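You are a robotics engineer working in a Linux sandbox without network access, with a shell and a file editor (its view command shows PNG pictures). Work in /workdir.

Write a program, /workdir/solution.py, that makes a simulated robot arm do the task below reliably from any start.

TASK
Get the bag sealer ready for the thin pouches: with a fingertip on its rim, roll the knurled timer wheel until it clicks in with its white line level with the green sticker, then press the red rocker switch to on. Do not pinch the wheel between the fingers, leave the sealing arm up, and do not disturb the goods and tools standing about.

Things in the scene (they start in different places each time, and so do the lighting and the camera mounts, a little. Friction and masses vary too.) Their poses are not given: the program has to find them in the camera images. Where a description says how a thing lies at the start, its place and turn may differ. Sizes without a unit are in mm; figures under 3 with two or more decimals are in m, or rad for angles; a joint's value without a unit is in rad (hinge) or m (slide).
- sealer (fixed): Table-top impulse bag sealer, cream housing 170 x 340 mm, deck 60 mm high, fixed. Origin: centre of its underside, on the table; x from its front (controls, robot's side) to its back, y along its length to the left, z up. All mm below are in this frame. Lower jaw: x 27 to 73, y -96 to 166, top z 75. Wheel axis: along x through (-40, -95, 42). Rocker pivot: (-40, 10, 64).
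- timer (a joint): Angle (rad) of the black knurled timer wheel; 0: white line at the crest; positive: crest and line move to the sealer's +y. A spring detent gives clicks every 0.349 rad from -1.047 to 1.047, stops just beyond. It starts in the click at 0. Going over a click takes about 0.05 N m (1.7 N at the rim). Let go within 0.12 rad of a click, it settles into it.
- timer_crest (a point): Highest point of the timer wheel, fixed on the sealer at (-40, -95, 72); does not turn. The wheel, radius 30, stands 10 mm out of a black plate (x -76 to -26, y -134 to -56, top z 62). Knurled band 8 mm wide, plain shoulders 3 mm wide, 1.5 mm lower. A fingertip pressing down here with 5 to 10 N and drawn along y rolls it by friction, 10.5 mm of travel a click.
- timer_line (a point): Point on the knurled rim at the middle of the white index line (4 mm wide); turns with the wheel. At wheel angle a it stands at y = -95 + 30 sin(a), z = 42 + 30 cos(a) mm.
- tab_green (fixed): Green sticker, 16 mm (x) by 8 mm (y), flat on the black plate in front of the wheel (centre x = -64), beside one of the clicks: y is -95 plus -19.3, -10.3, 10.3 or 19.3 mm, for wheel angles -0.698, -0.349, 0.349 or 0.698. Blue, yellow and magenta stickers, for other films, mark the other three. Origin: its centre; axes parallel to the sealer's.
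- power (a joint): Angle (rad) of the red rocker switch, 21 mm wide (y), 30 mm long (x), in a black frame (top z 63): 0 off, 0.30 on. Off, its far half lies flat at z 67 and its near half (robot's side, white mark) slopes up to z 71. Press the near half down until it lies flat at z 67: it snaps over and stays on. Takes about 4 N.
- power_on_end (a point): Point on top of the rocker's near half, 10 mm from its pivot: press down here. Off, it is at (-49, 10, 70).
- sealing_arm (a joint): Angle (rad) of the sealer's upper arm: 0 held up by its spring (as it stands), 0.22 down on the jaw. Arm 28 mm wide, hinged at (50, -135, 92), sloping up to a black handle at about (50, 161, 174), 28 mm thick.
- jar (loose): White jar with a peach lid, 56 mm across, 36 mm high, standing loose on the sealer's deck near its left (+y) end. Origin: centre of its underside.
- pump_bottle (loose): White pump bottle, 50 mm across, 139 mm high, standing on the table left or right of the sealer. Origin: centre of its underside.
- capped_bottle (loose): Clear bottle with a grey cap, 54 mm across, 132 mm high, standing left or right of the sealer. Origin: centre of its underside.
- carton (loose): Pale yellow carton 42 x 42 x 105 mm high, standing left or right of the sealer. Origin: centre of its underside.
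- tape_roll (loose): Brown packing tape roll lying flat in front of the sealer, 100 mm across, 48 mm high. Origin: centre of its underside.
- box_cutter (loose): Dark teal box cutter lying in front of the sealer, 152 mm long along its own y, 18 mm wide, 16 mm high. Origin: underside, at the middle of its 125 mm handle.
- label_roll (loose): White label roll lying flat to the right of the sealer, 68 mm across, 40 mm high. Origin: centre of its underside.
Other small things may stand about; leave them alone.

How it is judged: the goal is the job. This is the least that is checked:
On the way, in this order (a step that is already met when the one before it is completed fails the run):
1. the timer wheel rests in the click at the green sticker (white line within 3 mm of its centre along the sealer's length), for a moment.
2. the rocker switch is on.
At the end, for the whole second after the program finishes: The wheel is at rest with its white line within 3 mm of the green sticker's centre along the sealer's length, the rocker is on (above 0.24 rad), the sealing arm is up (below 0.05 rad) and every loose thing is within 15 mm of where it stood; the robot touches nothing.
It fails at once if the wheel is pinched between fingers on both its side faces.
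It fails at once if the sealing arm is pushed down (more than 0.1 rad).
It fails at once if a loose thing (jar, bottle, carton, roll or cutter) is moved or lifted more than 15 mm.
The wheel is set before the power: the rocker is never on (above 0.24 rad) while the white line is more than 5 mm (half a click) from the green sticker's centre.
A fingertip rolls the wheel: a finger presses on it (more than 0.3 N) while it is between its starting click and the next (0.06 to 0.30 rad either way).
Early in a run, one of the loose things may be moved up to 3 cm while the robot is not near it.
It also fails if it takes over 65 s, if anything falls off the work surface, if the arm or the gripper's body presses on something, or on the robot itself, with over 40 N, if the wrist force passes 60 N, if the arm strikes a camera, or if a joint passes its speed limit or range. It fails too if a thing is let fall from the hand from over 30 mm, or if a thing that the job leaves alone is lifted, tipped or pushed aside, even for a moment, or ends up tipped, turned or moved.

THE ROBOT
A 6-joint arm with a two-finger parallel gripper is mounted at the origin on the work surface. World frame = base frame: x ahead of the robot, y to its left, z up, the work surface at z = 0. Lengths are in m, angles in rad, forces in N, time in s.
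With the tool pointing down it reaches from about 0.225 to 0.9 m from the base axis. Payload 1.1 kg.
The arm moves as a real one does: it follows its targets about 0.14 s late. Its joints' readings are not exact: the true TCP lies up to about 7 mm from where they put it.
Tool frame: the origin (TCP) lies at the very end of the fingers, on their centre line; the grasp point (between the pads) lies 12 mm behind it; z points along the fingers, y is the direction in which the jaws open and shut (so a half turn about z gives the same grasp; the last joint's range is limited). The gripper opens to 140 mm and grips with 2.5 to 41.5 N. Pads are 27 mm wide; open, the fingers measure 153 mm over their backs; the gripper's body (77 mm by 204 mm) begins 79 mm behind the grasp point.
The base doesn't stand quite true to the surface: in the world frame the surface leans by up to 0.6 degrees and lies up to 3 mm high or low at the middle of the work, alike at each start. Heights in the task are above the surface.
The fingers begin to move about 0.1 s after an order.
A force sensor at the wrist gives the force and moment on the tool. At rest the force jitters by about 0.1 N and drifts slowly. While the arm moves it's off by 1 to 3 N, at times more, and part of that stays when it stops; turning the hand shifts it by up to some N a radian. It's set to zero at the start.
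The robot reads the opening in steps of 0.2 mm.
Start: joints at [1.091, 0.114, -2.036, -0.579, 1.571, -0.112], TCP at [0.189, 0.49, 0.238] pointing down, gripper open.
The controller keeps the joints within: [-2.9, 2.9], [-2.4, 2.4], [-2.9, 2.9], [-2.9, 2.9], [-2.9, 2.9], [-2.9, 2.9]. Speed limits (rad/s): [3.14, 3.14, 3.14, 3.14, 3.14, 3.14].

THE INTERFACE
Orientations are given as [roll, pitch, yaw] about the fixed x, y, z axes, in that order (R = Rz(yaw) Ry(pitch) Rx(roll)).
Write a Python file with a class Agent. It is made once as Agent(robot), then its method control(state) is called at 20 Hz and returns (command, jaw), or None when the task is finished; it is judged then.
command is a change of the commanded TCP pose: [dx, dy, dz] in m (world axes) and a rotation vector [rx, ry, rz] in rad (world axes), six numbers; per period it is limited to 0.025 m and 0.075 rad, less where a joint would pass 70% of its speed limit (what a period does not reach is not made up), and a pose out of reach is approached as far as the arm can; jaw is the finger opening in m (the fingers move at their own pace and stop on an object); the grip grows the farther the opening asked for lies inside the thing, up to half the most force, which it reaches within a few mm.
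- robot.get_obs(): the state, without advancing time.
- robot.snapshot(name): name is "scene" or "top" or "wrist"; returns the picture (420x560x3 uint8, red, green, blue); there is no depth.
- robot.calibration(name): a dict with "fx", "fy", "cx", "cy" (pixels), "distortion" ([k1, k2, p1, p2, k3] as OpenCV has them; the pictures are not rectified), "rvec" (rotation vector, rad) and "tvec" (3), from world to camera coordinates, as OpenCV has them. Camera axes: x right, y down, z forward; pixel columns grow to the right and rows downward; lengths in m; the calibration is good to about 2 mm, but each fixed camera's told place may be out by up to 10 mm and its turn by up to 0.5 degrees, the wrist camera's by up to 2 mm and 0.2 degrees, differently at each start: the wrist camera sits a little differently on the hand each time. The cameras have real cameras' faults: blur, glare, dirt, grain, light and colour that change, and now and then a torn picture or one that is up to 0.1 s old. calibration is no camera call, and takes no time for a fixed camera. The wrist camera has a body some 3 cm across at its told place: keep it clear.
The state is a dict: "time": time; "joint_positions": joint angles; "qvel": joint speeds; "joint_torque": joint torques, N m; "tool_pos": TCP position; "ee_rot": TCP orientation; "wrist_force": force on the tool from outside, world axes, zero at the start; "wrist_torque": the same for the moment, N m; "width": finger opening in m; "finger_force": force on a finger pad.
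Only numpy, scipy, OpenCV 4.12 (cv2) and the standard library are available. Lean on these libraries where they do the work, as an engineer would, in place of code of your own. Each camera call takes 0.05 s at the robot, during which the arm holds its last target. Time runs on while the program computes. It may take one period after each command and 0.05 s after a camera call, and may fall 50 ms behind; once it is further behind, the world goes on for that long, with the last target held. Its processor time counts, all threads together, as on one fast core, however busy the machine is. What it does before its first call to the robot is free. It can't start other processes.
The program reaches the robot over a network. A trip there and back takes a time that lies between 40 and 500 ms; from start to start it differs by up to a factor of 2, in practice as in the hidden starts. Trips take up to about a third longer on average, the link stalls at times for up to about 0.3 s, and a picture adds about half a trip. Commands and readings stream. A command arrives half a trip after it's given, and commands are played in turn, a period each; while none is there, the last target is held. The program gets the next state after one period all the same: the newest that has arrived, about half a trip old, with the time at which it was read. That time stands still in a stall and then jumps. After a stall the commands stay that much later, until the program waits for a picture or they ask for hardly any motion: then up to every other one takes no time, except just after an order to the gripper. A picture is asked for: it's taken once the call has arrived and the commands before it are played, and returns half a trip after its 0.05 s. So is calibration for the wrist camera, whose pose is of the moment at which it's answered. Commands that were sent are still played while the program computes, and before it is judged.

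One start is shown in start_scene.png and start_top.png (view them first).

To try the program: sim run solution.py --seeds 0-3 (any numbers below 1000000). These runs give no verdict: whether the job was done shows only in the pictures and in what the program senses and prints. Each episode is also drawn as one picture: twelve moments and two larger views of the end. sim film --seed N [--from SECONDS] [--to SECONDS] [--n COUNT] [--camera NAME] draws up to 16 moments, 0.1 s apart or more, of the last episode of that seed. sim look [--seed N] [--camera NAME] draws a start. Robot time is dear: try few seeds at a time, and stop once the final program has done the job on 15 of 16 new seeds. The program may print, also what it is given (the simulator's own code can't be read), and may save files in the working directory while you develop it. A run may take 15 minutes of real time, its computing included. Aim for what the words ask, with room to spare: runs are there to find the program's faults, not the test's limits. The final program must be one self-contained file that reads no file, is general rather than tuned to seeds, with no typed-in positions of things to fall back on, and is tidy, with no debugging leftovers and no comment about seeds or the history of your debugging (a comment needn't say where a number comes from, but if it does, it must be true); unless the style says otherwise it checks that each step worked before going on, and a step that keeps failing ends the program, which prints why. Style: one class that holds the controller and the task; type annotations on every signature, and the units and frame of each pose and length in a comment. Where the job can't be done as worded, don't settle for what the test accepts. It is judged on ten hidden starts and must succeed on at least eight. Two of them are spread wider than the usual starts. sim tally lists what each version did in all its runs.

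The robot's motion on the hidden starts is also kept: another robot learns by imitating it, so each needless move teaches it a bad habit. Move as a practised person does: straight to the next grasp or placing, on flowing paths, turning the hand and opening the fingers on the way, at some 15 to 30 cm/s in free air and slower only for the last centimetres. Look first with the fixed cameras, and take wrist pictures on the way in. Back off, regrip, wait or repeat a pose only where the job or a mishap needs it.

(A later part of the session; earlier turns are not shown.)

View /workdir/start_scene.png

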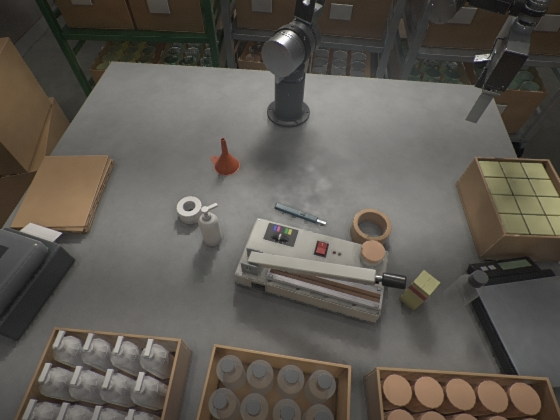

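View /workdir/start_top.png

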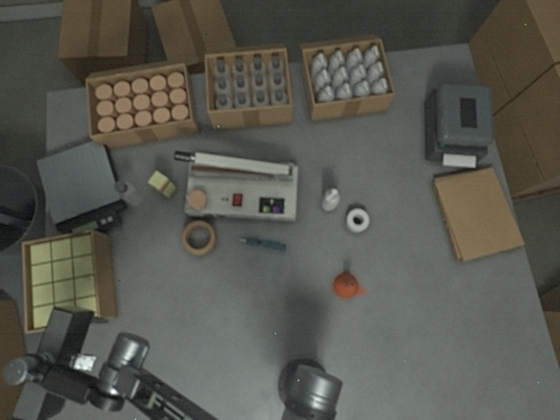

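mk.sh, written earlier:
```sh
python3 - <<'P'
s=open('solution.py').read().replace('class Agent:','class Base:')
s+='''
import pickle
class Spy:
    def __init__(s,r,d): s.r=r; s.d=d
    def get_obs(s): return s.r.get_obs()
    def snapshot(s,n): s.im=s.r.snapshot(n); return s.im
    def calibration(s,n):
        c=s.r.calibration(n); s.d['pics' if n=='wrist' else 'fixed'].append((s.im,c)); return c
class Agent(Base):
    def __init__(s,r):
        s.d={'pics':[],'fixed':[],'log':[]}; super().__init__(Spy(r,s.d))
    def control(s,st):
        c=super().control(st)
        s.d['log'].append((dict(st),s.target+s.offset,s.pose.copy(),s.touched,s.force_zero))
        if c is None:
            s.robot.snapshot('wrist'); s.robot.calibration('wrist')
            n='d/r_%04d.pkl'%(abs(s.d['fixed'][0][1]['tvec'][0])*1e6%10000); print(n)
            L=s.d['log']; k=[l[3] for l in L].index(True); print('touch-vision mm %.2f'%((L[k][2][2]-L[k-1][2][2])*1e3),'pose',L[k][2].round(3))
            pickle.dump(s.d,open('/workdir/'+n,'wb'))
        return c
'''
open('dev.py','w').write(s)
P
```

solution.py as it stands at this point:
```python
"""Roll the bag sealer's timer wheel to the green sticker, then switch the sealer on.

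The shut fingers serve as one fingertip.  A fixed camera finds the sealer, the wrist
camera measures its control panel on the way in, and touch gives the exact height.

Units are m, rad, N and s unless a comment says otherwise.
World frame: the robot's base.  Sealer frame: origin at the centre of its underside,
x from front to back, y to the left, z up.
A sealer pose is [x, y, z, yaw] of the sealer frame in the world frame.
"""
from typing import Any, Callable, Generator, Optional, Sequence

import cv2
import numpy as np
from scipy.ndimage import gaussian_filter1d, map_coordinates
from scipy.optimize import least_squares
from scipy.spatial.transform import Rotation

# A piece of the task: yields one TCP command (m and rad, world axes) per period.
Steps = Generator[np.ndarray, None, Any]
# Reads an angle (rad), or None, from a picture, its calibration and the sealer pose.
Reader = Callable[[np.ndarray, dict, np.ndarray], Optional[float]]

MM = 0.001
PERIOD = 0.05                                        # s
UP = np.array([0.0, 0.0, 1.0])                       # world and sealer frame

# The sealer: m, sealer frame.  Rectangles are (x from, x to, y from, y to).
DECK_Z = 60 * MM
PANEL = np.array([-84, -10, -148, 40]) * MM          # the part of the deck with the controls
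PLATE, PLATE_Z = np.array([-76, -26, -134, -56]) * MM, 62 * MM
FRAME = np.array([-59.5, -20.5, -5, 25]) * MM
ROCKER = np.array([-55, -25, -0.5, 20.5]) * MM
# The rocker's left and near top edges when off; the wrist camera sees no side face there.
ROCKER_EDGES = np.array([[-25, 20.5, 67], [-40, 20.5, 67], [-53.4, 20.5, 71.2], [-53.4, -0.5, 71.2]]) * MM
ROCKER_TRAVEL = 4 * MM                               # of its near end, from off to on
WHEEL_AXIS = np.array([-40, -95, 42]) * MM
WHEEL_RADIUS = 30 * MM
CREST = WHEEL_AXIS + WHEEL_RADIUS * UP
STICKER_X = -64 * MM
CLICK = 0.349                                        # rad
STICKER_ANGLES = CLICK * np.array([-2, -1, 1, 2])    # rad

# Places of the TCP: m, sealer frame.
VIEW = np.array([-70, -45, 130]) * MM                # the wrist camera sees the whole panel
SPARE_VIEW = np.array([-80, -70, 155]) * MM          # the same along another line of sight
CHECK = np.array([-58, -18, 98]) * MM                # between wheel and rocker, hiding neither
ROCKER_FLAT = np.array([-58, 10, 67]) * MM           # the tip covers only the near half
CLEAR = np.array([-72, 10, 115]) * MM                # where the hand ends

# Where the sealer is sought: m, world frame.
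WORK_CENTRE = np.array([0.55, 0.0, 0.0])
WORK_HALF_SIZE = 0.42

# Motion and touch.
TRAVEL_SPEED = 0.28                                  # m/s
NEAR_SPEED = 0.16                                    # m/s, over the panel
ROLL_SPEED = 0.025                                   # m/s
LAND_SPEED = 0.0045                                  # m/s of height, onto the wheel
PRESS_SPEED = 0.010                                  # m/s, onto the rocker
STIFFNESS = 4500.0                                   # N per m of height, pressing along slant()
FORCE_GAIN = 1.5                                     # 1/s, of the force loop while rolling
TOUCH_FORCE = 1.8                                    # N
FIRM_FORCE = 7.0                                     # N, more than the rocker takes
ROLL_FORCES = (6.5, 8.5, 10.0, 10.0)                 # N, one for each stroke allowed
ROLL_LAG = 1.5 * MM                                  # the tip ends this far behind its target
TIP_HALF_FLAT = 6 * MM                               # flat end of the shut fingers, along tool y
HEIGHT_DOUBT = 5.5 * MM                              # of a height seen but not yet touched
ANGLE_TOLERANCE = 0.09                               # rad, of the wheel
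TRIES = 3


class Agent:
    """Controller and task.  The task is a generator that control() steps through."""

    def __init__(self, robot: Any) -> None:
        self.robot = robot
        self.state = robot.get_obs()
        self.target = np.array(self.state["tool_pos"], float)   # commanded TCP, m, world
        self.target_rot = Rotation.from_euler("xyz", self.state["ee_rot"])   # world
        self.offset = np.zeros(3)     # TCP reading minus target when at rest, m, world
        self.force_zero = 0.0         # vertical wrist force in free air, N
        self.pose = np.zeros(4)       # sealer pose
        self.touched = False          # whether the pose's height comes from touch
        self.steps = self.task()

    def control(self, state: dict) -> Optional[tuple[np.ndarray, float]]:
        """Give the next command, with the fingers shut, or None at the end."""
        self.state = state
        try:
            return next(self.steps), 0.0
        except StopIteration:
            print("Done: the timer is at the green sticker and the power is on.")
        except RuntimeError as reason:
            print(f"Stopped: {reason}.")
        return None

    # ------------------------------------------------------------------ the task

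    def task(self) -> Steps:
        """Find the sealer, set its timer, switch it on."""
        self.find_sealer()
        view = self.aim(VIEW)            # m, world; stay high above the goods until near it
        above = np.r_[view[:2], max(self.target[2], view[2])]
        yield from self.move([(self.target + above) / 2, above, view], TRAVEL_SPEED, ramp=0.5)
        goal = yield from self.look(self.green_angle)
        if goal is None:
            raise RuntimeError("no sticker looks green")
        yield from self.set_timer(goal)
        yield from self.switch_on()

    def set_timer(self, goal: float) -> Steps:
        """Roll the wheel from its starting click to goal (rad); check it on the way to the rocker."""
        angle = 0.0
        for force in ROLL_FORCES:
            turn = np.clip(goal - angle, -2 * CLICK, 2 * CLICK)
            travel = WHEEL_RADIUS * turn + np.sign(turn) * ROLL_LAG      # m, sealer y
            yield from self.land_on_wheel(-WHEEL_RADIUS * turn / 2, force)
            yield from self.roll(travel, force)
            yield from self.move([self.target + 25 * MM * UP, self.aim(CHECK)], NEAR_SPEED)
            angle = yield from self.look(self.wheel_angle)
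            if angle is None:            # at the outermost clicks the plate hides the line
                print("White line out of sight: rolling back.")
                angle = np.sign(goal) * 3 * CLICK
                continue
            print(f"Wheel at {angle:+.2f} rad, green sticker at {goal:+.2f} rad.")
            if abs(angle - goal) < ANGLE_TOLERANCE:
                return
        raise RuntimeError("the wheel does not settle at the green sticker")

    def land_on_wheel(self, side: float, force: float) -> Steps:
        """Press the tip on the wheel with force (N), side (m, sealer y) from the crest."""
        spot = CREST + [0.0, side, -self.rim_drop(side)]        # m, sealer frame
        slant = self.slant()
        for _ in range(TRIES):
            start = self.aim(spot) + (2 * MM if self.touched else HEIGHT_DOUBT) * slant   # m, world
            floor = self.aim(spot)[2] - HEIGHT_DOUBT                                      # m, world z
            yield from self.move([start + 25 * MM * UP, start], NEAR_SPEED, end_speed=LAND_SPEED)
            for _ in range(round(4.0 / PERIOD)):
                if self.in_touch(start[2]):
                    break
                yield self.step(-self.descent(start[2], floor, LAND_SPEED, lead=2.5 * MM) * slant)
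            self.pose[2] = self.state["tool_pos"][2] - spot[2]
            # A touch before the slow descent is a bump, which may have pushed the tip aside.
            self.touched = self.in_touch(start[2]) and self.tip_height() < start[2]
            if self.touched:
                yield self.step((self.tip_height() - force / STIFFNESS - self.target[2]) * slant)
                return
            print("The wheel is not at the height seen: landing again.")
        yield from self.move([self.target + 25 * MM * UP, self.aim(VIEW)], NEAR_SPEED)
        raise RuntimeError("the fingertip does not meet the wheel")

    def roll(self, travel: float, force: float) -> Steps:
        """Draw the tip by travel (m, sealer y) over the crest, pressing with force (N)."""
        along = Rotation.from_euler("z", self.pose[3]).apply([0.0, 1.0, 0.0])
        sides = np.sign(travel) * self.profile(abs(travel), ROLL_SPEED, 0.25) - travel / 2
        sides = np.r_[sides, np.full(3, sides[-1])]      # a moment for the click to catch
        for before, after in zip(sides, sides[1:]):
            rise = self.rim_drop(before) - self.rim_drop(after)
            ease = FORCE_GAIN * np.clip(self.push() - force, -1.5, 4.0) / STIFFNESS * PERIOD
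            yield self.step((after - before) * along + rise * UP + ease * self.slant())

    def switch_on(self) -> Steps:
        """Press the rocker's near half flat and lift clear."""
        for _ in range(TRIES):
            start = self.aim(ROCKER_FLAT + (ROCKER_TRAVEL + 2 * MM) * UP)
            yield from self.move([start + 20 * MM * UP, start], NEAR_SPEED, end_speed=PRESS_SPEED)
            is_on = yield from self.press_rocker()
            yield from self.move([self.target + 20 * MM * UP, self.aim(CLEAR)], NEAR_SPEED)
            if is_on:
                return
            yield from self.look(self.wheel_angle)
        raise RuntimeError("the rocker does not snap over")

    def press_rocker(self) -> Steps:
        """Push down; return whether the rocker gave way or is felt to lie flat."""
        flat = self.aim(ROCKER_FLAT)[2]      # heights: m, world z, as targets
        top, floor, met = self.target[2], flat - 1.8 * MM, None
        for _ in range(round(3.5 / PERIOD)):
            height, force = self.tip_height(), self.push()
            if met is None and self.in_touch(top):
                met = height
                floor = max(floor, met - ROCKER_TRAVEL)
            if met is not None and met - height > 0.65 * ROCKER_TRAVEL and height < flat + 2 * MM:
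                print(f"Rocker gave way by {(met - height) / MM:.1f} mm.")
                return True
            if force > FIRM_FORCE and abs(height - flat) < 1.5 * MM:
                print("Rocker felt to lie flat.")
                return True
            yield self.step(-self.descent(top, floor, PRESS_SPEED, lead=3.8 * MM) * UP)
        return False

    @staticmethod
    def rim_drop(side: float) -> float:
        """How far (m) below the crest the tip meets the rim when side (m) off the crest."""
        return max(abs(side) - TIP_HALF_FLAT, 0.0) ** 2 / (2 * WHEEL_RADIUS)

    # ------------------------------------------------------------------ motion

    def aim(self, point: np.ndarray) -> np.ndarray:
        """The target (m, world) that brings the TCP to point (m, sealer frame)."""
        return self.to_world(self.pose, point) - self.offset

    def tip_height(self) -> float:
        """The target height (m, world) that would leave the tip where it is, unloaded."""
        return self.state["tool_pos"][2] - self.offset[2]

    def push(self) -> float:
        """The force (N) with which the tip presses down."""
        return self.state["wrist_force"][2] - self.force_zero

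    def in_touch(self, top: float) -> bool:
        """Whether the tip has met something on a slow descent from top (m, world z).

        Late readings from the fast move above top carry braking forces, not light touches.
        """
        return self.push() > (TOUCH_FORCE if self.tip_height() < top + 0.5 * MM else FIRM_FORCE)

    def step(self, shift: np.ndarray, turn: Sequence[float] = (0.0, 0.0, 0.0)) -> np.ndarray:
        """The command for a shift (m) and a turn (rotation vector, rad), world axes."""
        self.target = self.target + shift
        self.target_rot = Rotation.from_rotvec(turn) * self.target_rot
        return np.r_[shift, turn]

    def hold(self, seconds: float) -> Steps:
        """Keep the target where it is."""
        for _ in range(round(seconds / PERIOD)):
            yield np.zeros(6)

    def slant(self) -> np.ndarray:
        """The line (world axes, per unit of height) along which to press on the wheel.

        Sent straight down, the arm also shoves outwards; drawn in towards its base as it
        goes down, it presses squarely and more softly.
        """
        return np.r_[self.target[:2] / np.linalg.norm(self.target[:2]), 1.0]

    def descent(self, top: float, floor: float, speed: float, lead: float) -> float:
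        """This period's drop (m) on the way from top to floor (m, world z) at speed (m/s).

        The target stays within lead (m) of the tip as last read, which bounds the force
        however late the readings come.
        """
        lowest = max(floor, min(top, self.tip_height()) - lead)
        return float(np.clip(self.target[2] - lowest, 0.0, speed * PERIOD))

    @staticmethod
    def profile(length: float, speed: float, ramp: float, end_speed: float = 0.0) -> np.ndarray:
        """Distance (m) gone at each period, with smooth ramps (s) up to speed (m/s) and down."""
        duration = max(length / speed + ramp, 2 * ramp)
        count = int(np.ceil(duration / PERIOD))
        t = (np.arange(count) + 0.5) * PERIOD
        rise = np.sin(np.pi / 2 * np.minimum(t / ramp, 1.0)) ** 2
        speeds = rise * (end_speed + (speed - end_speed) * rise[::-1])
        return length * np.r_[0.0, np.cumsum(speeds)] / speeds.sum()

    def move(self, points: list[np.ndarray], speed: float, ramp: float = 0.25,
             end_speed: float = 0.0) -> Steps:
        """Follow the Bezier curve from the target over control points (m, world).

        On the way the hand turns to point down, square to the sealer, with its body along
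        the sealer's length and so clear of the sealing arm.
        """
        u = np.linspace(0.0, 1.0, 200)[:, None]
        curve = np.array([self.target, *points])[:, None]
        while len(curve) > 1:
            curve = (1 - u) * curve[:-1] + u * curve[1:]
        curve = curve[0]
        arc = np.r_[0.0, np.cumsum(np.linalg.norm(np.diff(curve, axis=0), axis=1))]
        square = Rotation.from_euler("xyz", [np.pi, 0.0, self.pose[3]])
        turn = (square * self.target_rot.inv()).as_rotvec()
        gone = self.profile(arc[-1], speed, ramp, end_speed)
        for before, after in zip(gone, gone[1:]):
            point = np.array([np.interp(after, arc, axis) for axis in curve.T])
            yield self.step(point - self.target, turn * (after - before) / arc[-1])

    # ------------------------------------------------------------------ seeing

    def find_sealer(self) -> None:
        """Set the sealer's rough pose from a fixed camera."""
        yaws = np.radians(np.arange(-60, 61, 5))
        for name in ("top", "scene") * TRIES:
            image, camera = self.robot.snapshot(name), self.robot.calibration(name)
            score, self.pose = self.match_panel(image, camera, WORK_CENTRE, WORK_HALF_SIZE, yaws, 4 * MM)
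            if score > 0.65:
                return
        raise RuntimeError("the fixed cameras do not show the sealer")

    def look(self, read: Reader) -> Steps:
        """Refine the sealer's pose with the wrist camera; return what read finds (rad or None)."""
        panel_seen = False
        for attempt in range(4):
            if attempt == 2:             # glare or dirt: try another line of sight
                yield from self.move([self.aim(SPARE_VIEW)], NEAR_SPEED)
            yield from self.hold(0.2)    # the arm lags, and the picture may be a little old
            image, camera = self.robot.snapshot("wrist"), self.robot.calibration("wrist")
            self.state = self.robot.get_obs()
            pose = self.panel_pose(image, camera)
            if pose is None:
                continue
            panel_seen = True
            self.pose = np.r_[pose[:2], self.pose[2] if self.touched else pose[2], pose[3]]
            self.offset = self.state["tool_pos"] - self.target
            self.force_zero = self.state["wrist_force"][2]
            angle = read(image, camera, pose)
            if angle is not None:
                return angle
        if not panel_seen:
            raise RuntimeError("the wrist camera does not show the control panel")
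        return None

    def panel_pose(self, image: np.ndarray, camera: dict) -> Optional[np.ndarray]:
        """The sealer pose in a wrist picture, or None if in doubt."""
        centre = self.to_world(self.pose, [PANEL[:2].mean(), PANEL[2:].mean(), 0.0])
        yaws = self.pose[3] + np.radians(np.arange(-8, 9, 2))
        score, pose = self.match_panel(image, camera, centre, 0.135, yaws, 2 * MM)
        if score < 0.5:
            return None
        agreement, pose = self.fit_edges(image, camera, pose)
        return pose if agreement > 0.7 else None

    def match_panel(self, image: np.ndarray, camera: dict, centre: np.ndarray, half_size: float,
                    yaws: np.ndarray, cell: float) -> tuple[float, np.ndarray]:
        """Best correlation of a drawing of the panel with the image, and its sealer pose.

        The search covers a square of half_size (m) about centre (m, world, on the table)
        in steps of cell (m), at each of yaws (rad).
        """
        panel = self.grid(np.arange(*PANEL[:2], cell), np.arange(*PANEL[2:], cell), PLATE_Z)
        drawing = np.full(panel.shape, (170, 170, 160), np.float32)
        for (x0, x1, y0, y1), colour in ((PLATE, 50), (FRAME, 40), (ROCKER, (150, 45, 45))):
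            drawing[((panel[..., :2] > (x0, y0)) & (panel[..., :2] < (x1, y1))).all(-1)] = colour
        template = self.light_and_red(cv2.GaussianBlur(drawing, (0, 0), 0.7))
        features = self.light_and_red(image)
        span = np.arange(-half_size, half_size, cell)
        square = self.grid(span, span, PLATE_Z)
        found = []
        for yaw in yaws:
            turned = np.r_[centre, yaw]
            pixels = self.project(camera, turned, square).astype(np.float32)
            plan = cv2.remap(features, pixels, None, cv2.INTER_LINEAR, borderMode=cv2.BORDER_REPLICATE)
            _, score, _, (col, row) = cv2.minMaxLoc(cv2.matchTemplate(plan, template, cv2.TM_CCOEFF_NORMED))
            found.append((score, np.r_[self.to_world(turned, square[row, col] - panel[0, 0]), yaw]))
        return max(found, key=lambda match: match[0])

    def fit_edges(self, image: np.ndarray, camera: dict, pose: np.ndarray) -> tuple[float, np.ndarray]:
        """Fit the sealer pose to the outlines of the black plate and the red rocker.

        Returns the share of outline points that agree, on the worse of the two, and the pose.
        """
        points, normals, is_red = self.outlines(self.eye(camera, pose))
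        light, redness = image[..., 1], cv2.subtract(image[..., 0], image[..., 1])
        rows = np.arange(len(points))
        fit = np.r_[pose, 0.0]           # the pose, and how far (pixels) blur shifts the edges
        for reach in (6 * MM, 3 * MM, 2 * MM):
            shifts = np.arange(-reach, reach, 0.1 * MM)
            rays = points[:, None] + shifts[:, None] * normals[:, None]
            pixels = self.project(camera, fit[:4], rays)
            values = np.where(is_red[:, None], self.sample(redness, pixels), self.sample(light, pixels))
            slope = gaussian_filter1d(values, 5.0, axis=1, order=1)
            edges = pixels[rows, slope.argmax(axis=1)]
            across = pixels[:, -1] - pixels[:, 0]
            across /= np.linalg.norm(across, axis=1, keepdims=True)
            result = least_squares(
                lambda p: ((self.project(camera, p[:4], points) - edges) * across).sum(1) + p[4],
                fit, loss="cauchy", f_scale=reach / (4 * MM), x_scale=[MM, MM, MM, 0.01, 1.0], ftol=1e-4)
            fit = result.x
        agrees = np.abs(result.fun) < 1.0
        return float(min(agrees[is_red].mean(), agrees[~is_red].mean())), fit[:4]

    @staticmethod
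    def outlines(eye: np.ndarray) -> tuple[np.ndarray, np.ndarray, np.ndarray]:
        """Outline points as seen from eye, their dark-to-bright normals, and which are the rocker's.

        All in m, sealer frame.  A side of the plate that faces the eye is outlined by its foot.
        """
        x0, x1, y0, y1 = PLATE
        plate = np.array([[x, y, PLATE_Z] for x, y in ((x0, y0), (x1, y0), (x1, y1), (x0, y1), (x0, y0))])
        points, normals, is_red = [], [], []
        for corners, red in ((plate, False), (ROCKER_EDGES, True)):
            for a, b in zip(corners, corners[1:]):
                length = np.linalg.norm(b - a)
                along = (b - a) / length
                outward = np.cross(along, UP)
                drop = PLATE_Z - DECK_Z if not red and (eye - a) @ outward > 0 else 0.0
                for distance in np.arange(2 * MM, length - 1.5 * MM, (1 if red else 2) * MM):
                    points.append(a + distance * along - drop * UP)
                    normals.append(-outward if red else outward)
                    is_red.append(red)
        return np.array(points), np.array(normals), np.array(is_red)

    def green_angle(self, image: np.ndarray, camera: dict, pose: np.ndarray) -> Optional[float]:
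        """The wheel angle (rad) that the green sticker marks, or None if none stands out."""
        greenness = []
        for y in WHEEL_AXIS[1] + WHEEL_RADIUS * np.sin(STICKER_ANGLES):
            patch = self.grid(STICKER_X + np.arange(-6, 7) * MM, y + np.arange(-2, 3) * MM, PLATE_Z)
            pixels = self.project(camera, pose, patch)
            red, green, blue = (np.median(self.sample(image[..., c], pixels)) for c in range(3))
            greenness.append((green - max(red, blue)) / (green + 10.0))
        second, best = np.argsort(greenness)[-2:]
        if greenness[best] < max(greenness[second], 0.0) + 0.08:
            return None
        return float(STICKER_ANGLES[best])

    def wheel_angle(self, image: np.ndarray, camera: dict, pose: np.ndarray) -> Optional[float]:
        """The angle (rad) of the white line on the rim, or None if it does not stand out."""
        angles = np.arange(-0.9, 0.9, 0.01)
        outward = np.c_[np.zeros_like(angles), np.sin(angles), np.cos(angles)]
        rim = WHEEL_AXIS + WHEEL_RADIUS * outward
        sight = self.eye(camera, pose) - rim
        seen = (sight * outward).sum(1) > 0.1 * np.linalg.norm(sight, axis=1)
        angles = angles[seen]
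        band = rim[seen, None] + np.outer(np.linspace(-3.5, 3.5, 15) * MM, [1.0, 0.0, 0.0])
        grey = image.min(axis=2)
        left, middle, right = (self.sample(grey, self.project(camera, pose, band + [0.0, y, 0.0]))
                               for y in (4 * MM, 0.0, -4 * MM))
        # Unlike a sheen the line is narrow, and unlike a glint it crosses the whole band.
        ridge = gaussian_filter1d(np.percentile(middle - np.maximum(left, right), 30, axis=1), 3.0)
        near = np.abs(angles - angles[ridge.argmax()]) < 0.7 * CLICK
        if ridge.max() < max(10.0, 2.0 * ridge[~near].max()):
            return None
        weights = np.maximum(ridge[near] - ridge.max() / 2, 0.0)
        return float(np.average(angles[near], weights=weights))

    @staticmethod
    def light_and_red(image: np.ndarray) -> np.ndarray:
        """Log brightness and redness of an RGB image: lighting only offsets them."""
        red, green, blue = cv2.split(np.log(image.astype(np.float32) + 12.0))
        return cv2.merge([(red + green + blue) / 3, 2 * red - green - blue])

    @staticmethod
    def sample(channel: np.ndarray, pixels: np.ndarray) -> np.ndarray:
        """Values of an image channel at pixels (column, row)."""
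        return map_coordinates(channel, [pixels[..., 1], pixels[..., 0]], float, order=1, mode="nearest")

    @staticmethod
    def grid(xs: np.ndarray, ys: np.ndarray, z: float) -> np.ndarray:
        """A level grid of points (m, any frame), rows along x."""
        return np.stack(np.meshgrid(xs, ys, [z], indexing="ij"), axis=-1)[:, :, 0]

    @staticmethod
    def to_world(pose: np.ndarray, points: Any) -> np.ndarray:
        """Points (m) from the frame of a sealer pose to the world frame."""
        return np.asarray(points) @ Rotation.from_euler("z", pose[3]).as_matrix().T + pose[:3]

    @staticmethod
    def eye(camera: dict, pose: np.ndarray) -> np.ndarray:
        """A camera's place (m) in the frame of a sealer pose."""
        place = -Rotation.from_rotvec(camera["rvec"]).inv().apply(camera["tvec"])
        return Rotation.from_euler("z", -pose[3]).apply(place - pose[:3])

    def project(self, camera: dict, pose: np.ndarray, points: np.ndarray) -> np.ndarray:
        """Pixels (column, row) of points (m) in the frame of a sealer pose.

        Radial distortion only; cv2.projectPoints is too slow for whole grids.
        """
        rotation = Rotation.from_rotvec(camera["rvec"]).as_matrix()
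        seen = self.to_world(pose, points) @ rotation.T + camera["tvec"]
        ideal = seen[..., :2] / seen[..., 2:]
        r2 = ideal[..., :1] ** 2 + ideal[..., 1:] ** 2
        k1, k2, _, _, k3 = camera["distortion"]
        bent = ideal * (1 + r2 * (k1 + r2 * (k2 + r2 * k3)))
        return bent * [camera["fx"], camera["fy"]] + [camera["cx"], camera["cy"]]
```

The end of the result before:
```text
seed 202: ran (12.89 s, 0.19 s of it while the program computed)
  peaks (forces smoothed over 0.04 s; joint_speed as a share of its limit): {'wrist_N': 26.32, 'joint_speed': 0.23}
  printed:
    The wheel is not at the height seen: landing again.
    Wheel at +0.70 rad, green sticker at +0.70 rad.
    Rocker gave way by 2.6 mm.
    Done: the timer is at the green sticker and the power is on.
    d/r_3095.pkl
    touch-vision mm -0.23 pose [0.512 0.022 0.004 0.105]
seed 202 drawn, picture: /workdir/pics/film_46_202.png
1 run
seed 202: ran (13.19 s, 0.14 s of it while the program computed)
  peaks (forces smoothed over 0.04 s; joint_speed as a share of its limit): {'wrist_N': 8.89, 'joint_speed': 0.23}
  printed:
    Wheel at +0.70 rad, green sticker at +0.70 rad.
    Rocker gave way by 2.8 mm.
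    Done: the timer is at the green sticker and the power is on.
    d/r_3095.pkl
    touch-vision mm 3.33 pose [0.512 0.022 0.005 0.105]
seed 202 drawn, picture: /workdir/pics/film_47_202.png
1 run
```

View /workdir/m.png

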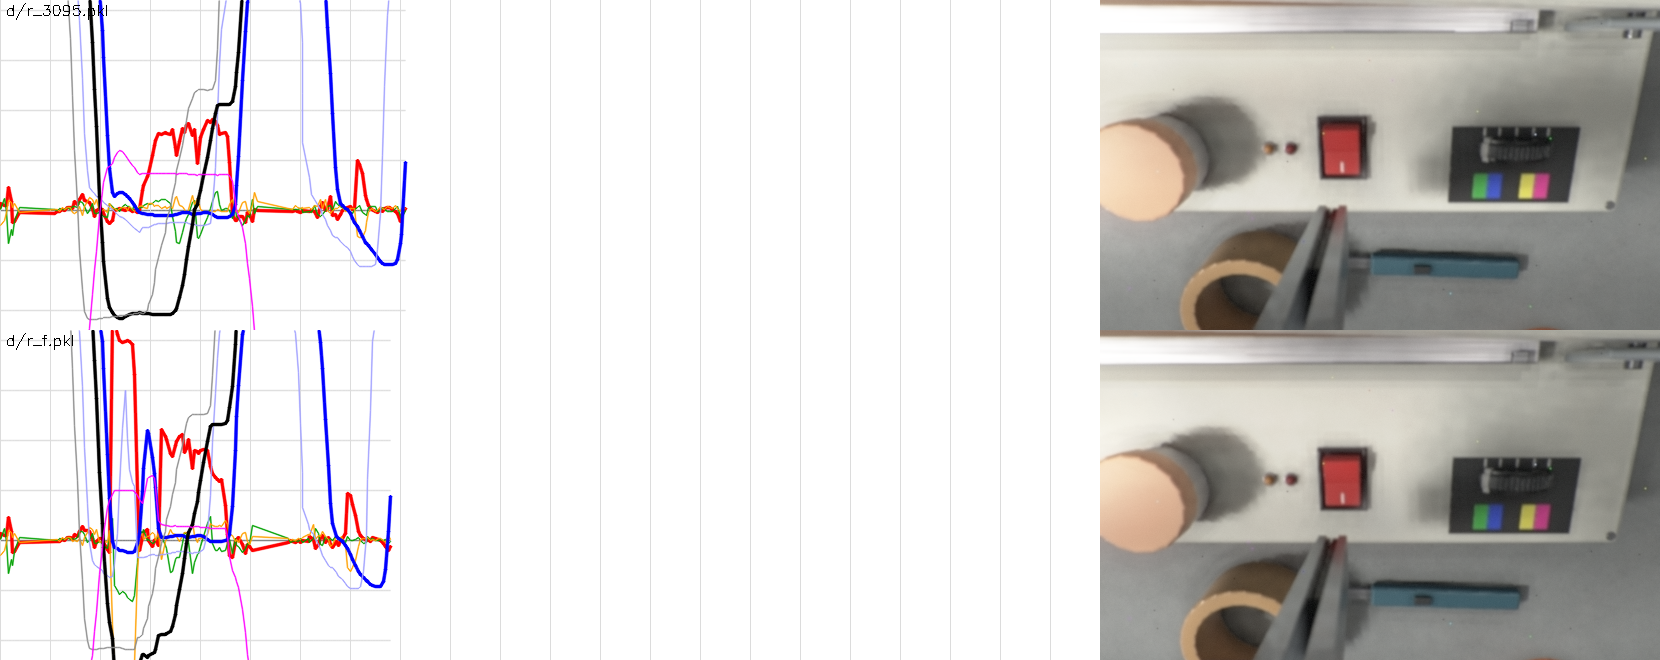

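```bash
cd /workdir; python3 - <<'E'
s=open('solution.py').read()
def rep(a,b):
    global s
    assert s.count(a)==1,a
    s=s.replace(a,b)
rep('''            print("The wheel is not at the height seen: landing again.")
        yield from self.move([self.target + 25 * MM * UP, self.aim(VIEW)], NEAR_SPEED)
''','''            print("The wheel is not at the height seen: lifting off.")
            yield from self.move([self.target + 20 * MM * UP], NEAR_SPEED)
            yield from self.hold(0.4)    # until the late readings show the tip free
''')
open('solution.py','w').write(s)
E
sh mk.sh; (cat dev.py; sed -n '/^Dev=Agent/,$p' fault.py) > f2.py; sim run f2.py --seeds 202 | grep -v drawn
```

```text
seed 202: ran (15.47 s, 0.19 s of it while the program computed)
  peaks (forces smoothed over 0.04 s; joint_speed as a share of its limit): {'wrist_N': 26.18, 'joint_speed': 0.23}
  printed:
    The wheel is not at the height seen: lifting off.
    Wheel at +0.70 rad, green sticker at +0.70 rad.
    Rocker gave way by 2.9 mm.
    Done: the timer is at the green sticker and the power is on.
    d/r_3095.pkl
    touch-vision mm 0.40 pose [0.512 0.022 0.005 0.105]
1 run
```

```bash
cd /workdir; for r in 300-307 308-315; do sim run solution.py --seeds $r | grep -v -e drawn -e printed; done
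python3 -c "
import cv2,glob,numpy as np
I=[cv2.imread(glob.glob(f'pics/film_*_{s}.png')[0])[675:] for s in range(300,316)]
W=[i[140:290,200:560] for i in I]; W=[cv2.resize(w,None,fx=1.25,fy=1.25,interpolation=cv2.INTER_CUBIC) for w in W]
cv2.imwrite('m.png',np.vstack([np.hstack(W[i:i+4]) for i in range(0,16,4)]))
T=[i[110:330,700:1100] for i in I]
cv2.imwrite('m2.png',np.vstack([np.hstack(T[i:i+4]) for i in range(0,16,4)]))"; sim tally | tail -20; sed -n '/-- seeing/,$p' solution.py
```

View /workdir/m.png

View /workdir/m2.png

```text
seed 300: ran (12.36 s, 0.27 s of it while the program computed)
  peaks (forces smoothed over 0.04 s; joint_speed as a share of its limit): {'wrist_N': 12.31, 'joint_speed': 0.2}
    Wheel at +0.70 rad, green sticker at +0.70 rad.
    Rocker gave way by 2.7 mm.
    Done: the timer is at the green sticker and the power is on.
seed 301: ran (12.43 s, 0.12 s of it while the program computed)
  peaks (forces smoothed over 0.04 s; joint_speed as a share of its limit): {'wrist_N': 12.06, 'joint_speed': 0.2}
    Wheel at -0.73 rad, green sticker at -0.70 rad.
    Rocker gave way by 2.6 mm.
    Done: the timer is at the green sticker and the power is on.
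seed 302: ran (11.53 s, 0.18 s of it while the program computed)
  peaks (forces smoothed over 0.04 s; joint_speed as a share of its limit): {'wrist_N': 12.28, 'joint_speed': 0.22}
    Wheel at +0.34 rad, green sticker at +0.35 rad.
    Rocker gave way by 2.8 mm.
    Done: the timer is at the green sticker and the power is on.
seed 303: ran (12.34 s, 0.18 s of it while the program computed)
  peaks (forces smoothed over 0.04 s; joint_speed as a share of its limit): {'wrist_N': 10.46, 'joint_speed': 0.19}
    Wheel at -0.72 rad, green sticker at -0.70 rad.
    Rocker gave way by 2.9 mm.
    Done: the timer is at the green sticker and the power is on.
seed 304: ran (11.09 s, 0.19 s of it while the program computed)
  peaks (forces smoothed over 0.04 s; joint_speed as a share of its limit): {'wrist_N': 14.08, 'joint_speed': 0.22}
    Wheel at +0.34 rad, green sticker at +0.35 rad.
    Rocker gave way by 3.0 mm.
    Done: the timer is at the green sticker and the power is on.
seed 305: ran (11.57 s, 0.18 s of it while the program computed)
  peaks (forces smoothed over 0.04 s; joint_speed as a share of its limit): {'wrist_N': 11.08, 'joint_speed': 0.19}
    Wheel at +0.33 rad, green sticker at +0.35 rad.
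    Rocker gave way by 2.8 mm.
    Done: the timer is at the green sticker and the power is on.
seed 306: ran (11.69 s, 0.26 s of it while the program computed)
  peaks (forces smoothed over 0.04 s; joint_speed as a share of its limit): {'wrist_N': 16.13, 'joint_speed': 0.21}
    Wheel at +0.69 rad, green sticker at +0.70 rad.
    Rocker gave way by 2.6 mm.
    Done: the timer is at the green sticker and the power is on.
seed 307: ran (11.48 s, 0.23 s of it while the program computed)
  peaks (forces smoothed over 0.04 s; joint_speed as a share of its limit): {'wrist_N': 7.77, 'joint_speed': 0.19}
    Wheel at -0.37 rad, green sticker at -0.35 rad.
    Rocker gave way by 2.6 mm.
    Done: the timer is at the green sticker and the power is on.
8 run
seed 308: ran (13.32 s, 0.28 s of it while the program computed)
  peaks (forces smoothed over 0.04 s; joint_speed as a share of its limit): {'wrist_N': 10.12, 'joint_speed': 0.23}
    Wheel at -0.72 rad, green sticker at -0.70 rad.
    Rocker gave way by 2.8 mm.
    Done: the timer is at the green sticker and the power is on.
seed 309: ran (12.16 s, 0.26 s of it while the program computed)
  peaks (forces smoothed over 0.04 s; joint_speed as a share of its limit): {'wrist_N': 8.3, 'joint_speed': 0.22}
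    Wheel at -0.36 rad, green sticker at -0.35 rad.
    Rocker gave way by 2.8 mm.
    Done: the timer is at the green sticker and the power is on.
seed 310: ran (12.0 s, 0.26 s of it while the program computed)
  peaks (forces smoothed over 0.04 s; joint_speed as a share of its limit): {'wrist_N': 9.54, 'joint_speed': 0.2}
    Wheel at +0.68 rad, green sticker at +0.70 rad.
    Rocker gave way by 2.6 mm.
    Done: the timer is at the green sticker and the power is on.
seed 311: ran (11.79 s, 0.28 s of it while the program computed)
  peaks (forces smoothed over 0.04 s; joint_speed as a share of its limit): {'wrist_N': 9.12, 'joint_speed': 0.19}
    Wheel at -0.73 rad, green sticker at -0.70 rad.
    Rocker gave way by 3.2 mm.
    Done: the timer is at the green sticker and the power is on.
seed 312: ran (12.49 s, 0.18 s of it while the program computed)
  peaks (forces smoothed over 0.04 s; joint_speed as a share of its limit): {'wrist_N': 14.18, 'joint_speed': 0.22}
    Wheel at -0.74 rad, green sticker at -0.70 rad.
    Rocker gave way by 2.8 mm.
    Done: the timer is at the green sticker and the power is on.
seed 313: ran (12.08 s, 0.28 s of it while the program computed)
  peaks (forces smoothed over 0.04 s; joint_speed as a share of its limit): {'wrist_N': 12.61, 'joint_speed': 0.22}
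    Wheel at +0.68 rad, green sticker at +0.70 rad.
    Rocker gave way by 2.8 mm.
    Done: the timer is at the green sticker and the power is on.
seed 314: ran (12.03 s, 0.27 s of it while the program computed)
  peaks (forces smoothed over 0.04 s; joint_speed as a share of its limit): {'wrist_N': 9.69, 'joint_speed': 0.23}
    Wheel at -0.36 rad, green sticker at -0.35 rad.
    Rocker gave way by 2.7 mm.
    Done: the timer is at the green sticker and the power is on.
seed 315: ran (12.36 s, 0.28 s of it while the program computed)
  peaks (forces smoothed over 0.04 s; joint_speed as a share of its limit): {'wrist_N': 9.38, 'joint_speed': 0.22}
    Wheel at -0.74 rad, green sticker at -0.70 rad.
    Rocker gave way by 2.9 mm.
    Done: the timer is at the green sticker and the power is on.
8 run
versions 1-3: 6 runs
version 4, dev.py: 4 runs, on seeds 5-8; peak wrist force 19 N, highest fall 0 mm, largest shift of a thing to be left alone 0 mm
version 5, dev.py: 4 runs, on seeds 9-12; peak wrist force 12 N, highest fall 0 mm, largest shift of a thing to be left alone 0 mm
version 6, fault.py: 2 runs, on seeds 6-7; peak wrist force 18 N, highest fall 0 mm, largest shift of a thing to be left alone 0 mm
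version 7, f2.py: 1 runs, on seeds 7; peak wrist force 10 N, highest fall 0 mm, largest shift of a thing to be left alone 0 mm
version 8, dev.py: 3 runs, on seeds 7,13-14; peak wrist force 14 N, highest fall 0 mm, largest shift of a thing to be left alone 0 mm
version 9, solution.py: 8 runs, on seeds 100-107; peak wrist force 14 N, highest fall 0 mm, largest shift of a thing to be left alone 0 mm
version 10, solution.py: 16 runs, on seeds 200-215; peak wrist force 42 N, highest fall 0 mm, largest shift of a thing to be left alone 0 mm
version 11, dev.py: 1 runs, on seeds 202; peak wrist force 43 N, highest fall 0 mm, largest shift of a thing to be left alone 0 mm
version 12, fault.py: 1 runs, on seeds 202; peak wrist force 26 N, highest fall 0 mm, largest shift of a thing to be left alone 0 mm
version 13, dev.py: 1 runs, on seeds 202; peak wrist force 9 N, highest fall 0 mm, largest shift of a thing to be left alone 0 mm
version 14, f2.py: 1 runs, on seeds 202; peak wrist force 26 N, highest fall 0 mm, largest shift of a thing to be left alone 0 mm
version 15, solution.py as it stands: 16 runs, on seeds 300-315; peak wrist force 16 N, highest fall 0 mm, largest shift of a thing to be left alone 0 mm
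    # ------------------------------------------------------------------ seeing

    def find_sealer(self) -> None:
        """Set the sealer's rough pose from a fixed camera."""
        yaws = np.radians(np.arange(-60, 61, 5))
        for name in ("top", "scene") * TRIES:
            image, camera = self.robot.snapshot(name), self.robot.calibration(name)
            score, self.pose = self.match_panel(image, camera, WORK_CENTRE, WORK_HALF_SIZE, yaws, 4 * MM)
            if score > 0.65:
                return
        raise RuntimeError("the fixed cameras do not show the sealer")

    def look(self, read: Reader) -> Steps:
        """Refine the sealer's pose with the wrist camera; return what read finds (rad or None)."""
        panel_seen = False
        for attempt in range(4):
            if attempt == 2:             # glare or dirt: try another line of sight
                yield from self.move([self.aim(SPARE_VIEW)], NEAR_SPEED)
            yield from self.hold(0.2)    # the arm lags, and the picture may be a little old
            image, camera = self.robot.snapshot("wrist"), self.robot.calibration("wrist")
            self.state = self.robot.get_obs()
            pose = self.panel_pose(image, camera)
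            if pose is None:
                continue
            panel_seen = True
            self.pose = np.r_[pose[:2], self.pose[2] if self.touched else pose[2], pose[3]]
            self.offset = self.state["tool_pos"] - self.target
            self.force_zero = self.state["wrist_force"][2]
            angle = read(image, camera, pose)
            if angle is not None:
                return angle
        if not panel_seen:
            raise RuntimeError("the wrist camera does not show the control panel")
        return None

    def panel_pose(self, image: np.ndarray, camera: dict) -> Optional[np.ndarray]:
        """The sealer pose in a wrist picture, or None if in doubt."""
        centre = self.to_world(self.pose, [PANEL[:2].mean(), PANEL[2:].mean(), 0.0])
        yaws = self.pose[3] + np.radians(np.arange(-8, 9, 2))
        score, pose = self.match_panel(image, camera, centre, 0.135, yaws, 2 * MM)
        if score < 0.5:
            return None
        agreement, pose = self.fit_edges(image, camera, pose)
        return pose if agreement > 0.7 else None

    def match_panel(self, image: np.ndarray, camera: dict, centre: np.ndarray, half_size: float,
                    yaws: np.ndarray, cell: float) -> tuple[float, np.ndarray]:
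        """Best correlation of a drawing of the panel with the image, and its sealer pose.

        The search covers a square of half_size (m) about centre (m, world, on the table)
        in steps of cell (m), at each of yaws (rad).
        """
        panel = self.grid(np.arange(*PANEL[:2], cell), np.arange(*PANEL[2:], cell), PLATE_Z)
        drawing = np.full(panel.shape, (170, 170, 160), np.float32)
        for (x0, x1, y0, y1), colour in ((PLATE, 50), (FRAME, 40), (ROCKER, (150, 45, 45))):
            drawing[((panel[..., :2] > (x0, y0)) & (panel[..., :2] < (x1, y1))).all(-1)] = colour
        template = self.light_and_red(cv2.GaussianBlur(drawing, (0, 0), 0.7))
        features = self.light_and_red(image)
        span = np.arange(-half_size, half_size, cell)
        square = self.grid(span, span, PLATE_Z)
        found = []
        for yaw in yaws:
            turned = np.r_[centre, yaw]
            pixels = self.project(camera, turned, square).astype(np.float32)
            plan = cv2.remap(features, pixels, None, cv2.INTER_LINEAR, borderMode=cv2.BORDER_REPLICATE)
            _, score, _, (col, row) = cv2.minMaxLoc(cv2.matchTemplate(plan, template, cv2.TM_CCOEFF_NORMED))
            found.append((score, np.r_[self.to_world(turned, square[row, col] - panel[0, 0]), yaw]))
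        return max(found, key=lambda match: match[0])

    def fit_edges(self, image: np.ndarray, camera: dict, pose: np.ndarray) -> tuple[float, np.ndarray]:
        """Fit the sealer pose to the outlines of the black plate and the red rocker.

        Returns the share of outline points that agree, on the worse of the two, and the pose.
        """
        points, normals, is_red = self.outlines(self.eye(camera, pose))
        light, redness = image[..., 1], cv2.subtract(image[..., 0], image[..., 1])
        rows = np.arange(len(points))
        fit = np.r_[pose, 0.0]           # the pose, and how far (pixels) blur shifts the edges
        for reach in (6 * MM, 3 * MM, 2 * MM):
            shifts = np.arange(-reach, reach, 0.1 * MM)
            rays = points[:, None] + shifts[:, None] * normals[:, None]
            pixels = self.project(camera, fit[:4], rays)
            values = np.where(is_red[:, None], self.sample(redness, pixels), self.sample(light, pixels))
            slope = gaussian_filter1d(values, 5.0, axis=1, order=1)
            edges = pixels[rows, slope.argmax(axis=1)]
            across = pixels[:, -1] - pixels[:, 0]
            across /= np.linalg.norm(across, axis=1, keepdims=True)
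            result = least_squares(
                lambda p: ((self.project(camera, p[:4], points) - edges) * across).sum(1) + p[4],
                fit, loss="cauchy", f_scale=reach / (4 * MM), x_scale=[MM, MM, MM, 0.01, 1.0], ftol=1e-4)
            fit = result.x
        agrees = np.abs(result.fun) < 1.0
        return float(min(agrees[is_red].mean(), agrees[~is_red].mean())), fit[:4]

    @staticmethod
    def outlines(eye: np.ndarray) -> tuple[np.ndarray, np.ndarray, np.ndarray]:
        """Outline points as seen from eye, their dark-to-bright normals, and which are the rocker's.

        All in m, sealer frame.  A side of the plate that faces the eye is outlined by its foot.
        """
        x0, x1, y0, y1 = PLATE
        plate = np.array([[x, y, PLATE_Z] for x, y in ((x0, y0), (x1, y0), (x1, y1), (x0, y1), (x0, y0))])
        points, normals, is_red = [], [], []
        for corners, red in ((plate, False), (ROCKER_EDGES, True)):
            for a, b in zip(corners, corners[1:]):
                length = np.linalg.norm(b - a)
                along = (b - a) / length
                outward = np.cross(along, UP)
                drop = PLATE_Z - DECK_Z if not red and (eye - a) @ outward > 0 else 0.0
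                for distance in np.arange(2 * MM, length - 1.5 * MM, (1 if red else 2) * MM):
                    points.append(a + distance * along - drop * UP)
                    normals.append(-outward if red else outward)
                    is_red.append(red)
        return np.array(points), np.array(normals), np.array(is_red)

    def green_angle(self, image: np.ndarray, camera: dict, pose: np.ndarray) -> Optional[float]:
        """The wheel angle (rad) that the green sticker marks, or None if none stands out."""
        greenness = []
        for y in WHEEL_AXIS[1] + WHEEL_RADIUS * np.sin(STICKER_ANGLES):
            patch = self.grid(STICKER_X + np.arange(-6, 7) * MM, y + np.arange(-2, 3) * MM, PLATE_Z)
            pixels = self.project(camera, pose, patch)
            red, green, blue = (np.median(self.sample(image[..., c], pixels)) for c in range(3))
            greenness.append((green - max(red, blue)) / (green + 10.0))
        second, best = np.argsort(greenness)[-2:]
        if greenness[best] < max(greenness[second], 0.0) + 0.08:
            return None
        return float(STICKER_ANGLES[best])

    def wheel_angle(self, image: np.ndarray, camera: dict, pose: np.ndarray) -> Optional[float]:
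        """The angle (rad) of the white line on the rim, or None if it does not stand out."""
        angles = np.arange(-0.9, 0.9, 0.01)
        outward = np.c_[np.zeros_like(angles), np.sin(angles), np.cos(angles)]
        rim = WHEEL_AXIS + WHEEL_RADIUS * outward
        sight = self.eye(camera, pose) - rim
        seen = (sight * outward).sum(1) > 0.1 * np.linalg.norm(sight, axis=1)
        angles = angles[seen]
        band = rim[seen, None] + np.outer(np.linspace(-3.5, 3.5, 15) * MM, [1.0, 0.0, 0.0])
        grey = image.min(axis=2)
        left, middle, right = (self.sample(grey, self.project(camera, pose, band + [0.0, y, 0.0]))
                               for y in (4 * MM, 0.0, -4 * MM))
        # Unlike a sheen the line is narrow, and unlike a glint it crosses the whole band.
        ridge = gaussian_filter1d(np.percentile(middle - np.maximum(left, right), 30, axis=1), 3.0)
        near = np.abs(angles - angles[ridge.argmax()]) < 0.7 * CLICK
        if ridge.max() < max(10.0, 2.0 * ridge[~near].max()):
            return None
        weights = np.maximum(ridge[near] - ridge.max() / 2, 0.0)
        return float(np.average(angles[near], weights=weights))

    @staticmethod
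    def light_and_red(image: np.ndarray) -> np.ndarray:
        """Log brightness and redness of an RGB image: lighting only offsets them."""
        red, green, blue = cv2.split(np.log(image.astype(np.float32) + 12.0))
        return cv2.merge([(red + green + blue) / 3, 2 * red - green - blue])

    @staticmethod
    def sample(channel: np.ndarray, pixels: np.ndarray) -> np.ndarray:
        """Values of an image channel at pixels (column, row)."""
        return map_coordinates(channel, [pixels[..., 1], pixels[..., 0]], float, order=1, mode="nearest")

    @staticmethod
    def grid(xs: np.ndarray, ys: np.ndarray, z: float) -> np.ndarray:
        """A level grid of points (m, any frame), rows along x."""
        return np.stack(np.meshgrid(xs, ys, [z], indexing="ij"), axis=-1)[:, :, 0]

    @staticmethod
    def to_world(pose: np.ndarray, points: Any) -> np.ndarray:
        """Points (m) from the frame of a sealer pose to the world frame."""
        return np.asarray(points) @ Rotation.from_euler("z", pose[3]).as_matrix().T + pose[:3]

    @staticmethod
    def eye(camera: dict, pose: np.ndarray) -> np.ndarray:
        """A camera's place (m) in the frame of a sealer pose."""
        place = -Rotation.from_rotvec(camera["rvec"]).inv().apply(camera["tvec"])
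        return Rotation.from_euler("z", -pose[3]).apply(place - pose[:3])

    def project(self, camera: dict, pose: np.ndarray, points: np.ndarray) -> np.ndarray:
        """Pixels (column, row) of points (m) in the frame of a sealer pose.

        Radial distortion only; cv2.projectPoints is too slow for whole grids.
        """
        rotation = Rotation.from_rotvec(camera["rvec"]).as_matrix()
        seen = self.to_world(pose, points) @ rotation.T + camera["tvec"]
        ideal = seen[..., :2] / seen[..., 2:]
        r2 = ideal[..., :1] ** 2 + ideal[..., 1:] ** 2
        k1, k2, _, _, k3 = camera["distortion"]
        bent = ideal * (1 + r2 * (k1 + r2 * (k2 + r2 * k3)))
        return bent * [camera["fx"], camera["fy"]] + [camera["cx"], camera["cy"]]
```

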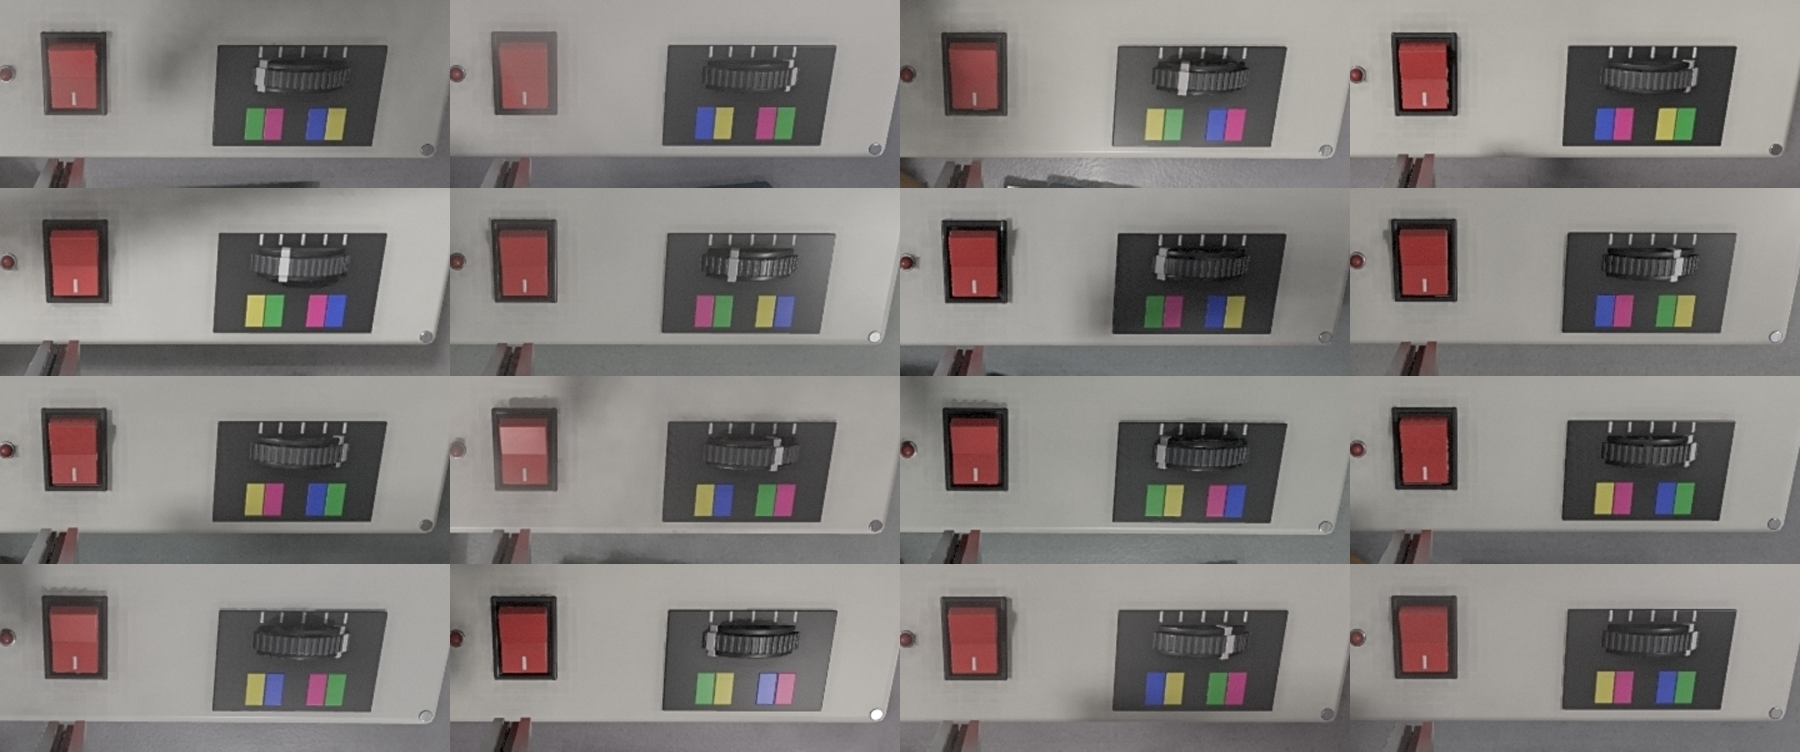

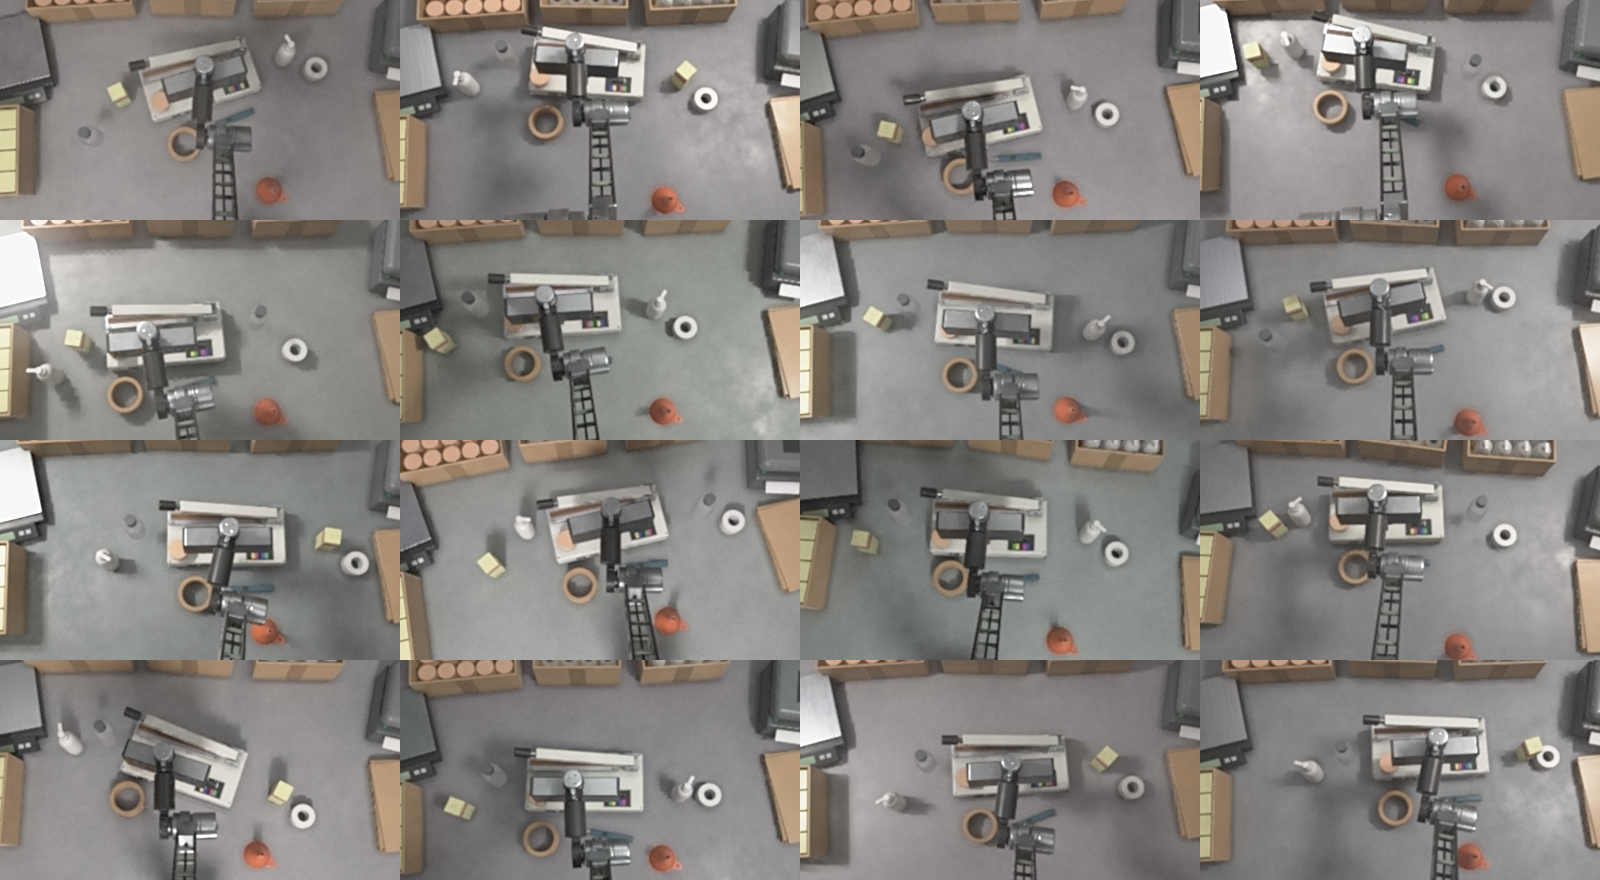

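```bash
cd /workdir; mkdir -p scratch; for f in *.py *.sh m.png m2.png d; do [ "$f" != solution.py ] && mv "$f" scratch/; done; rm -rf __pycache__; ls; sim tally | tail -1
```

```text
pics
scratch
solution.py
start_scene.png
start_top.png
version 15, solution.py as it stands: 16 runs, on seeds 300-315; peak wrist force 16 N, highest fall 0 mm, largest shift of a thing to be left alone 0 mm
```

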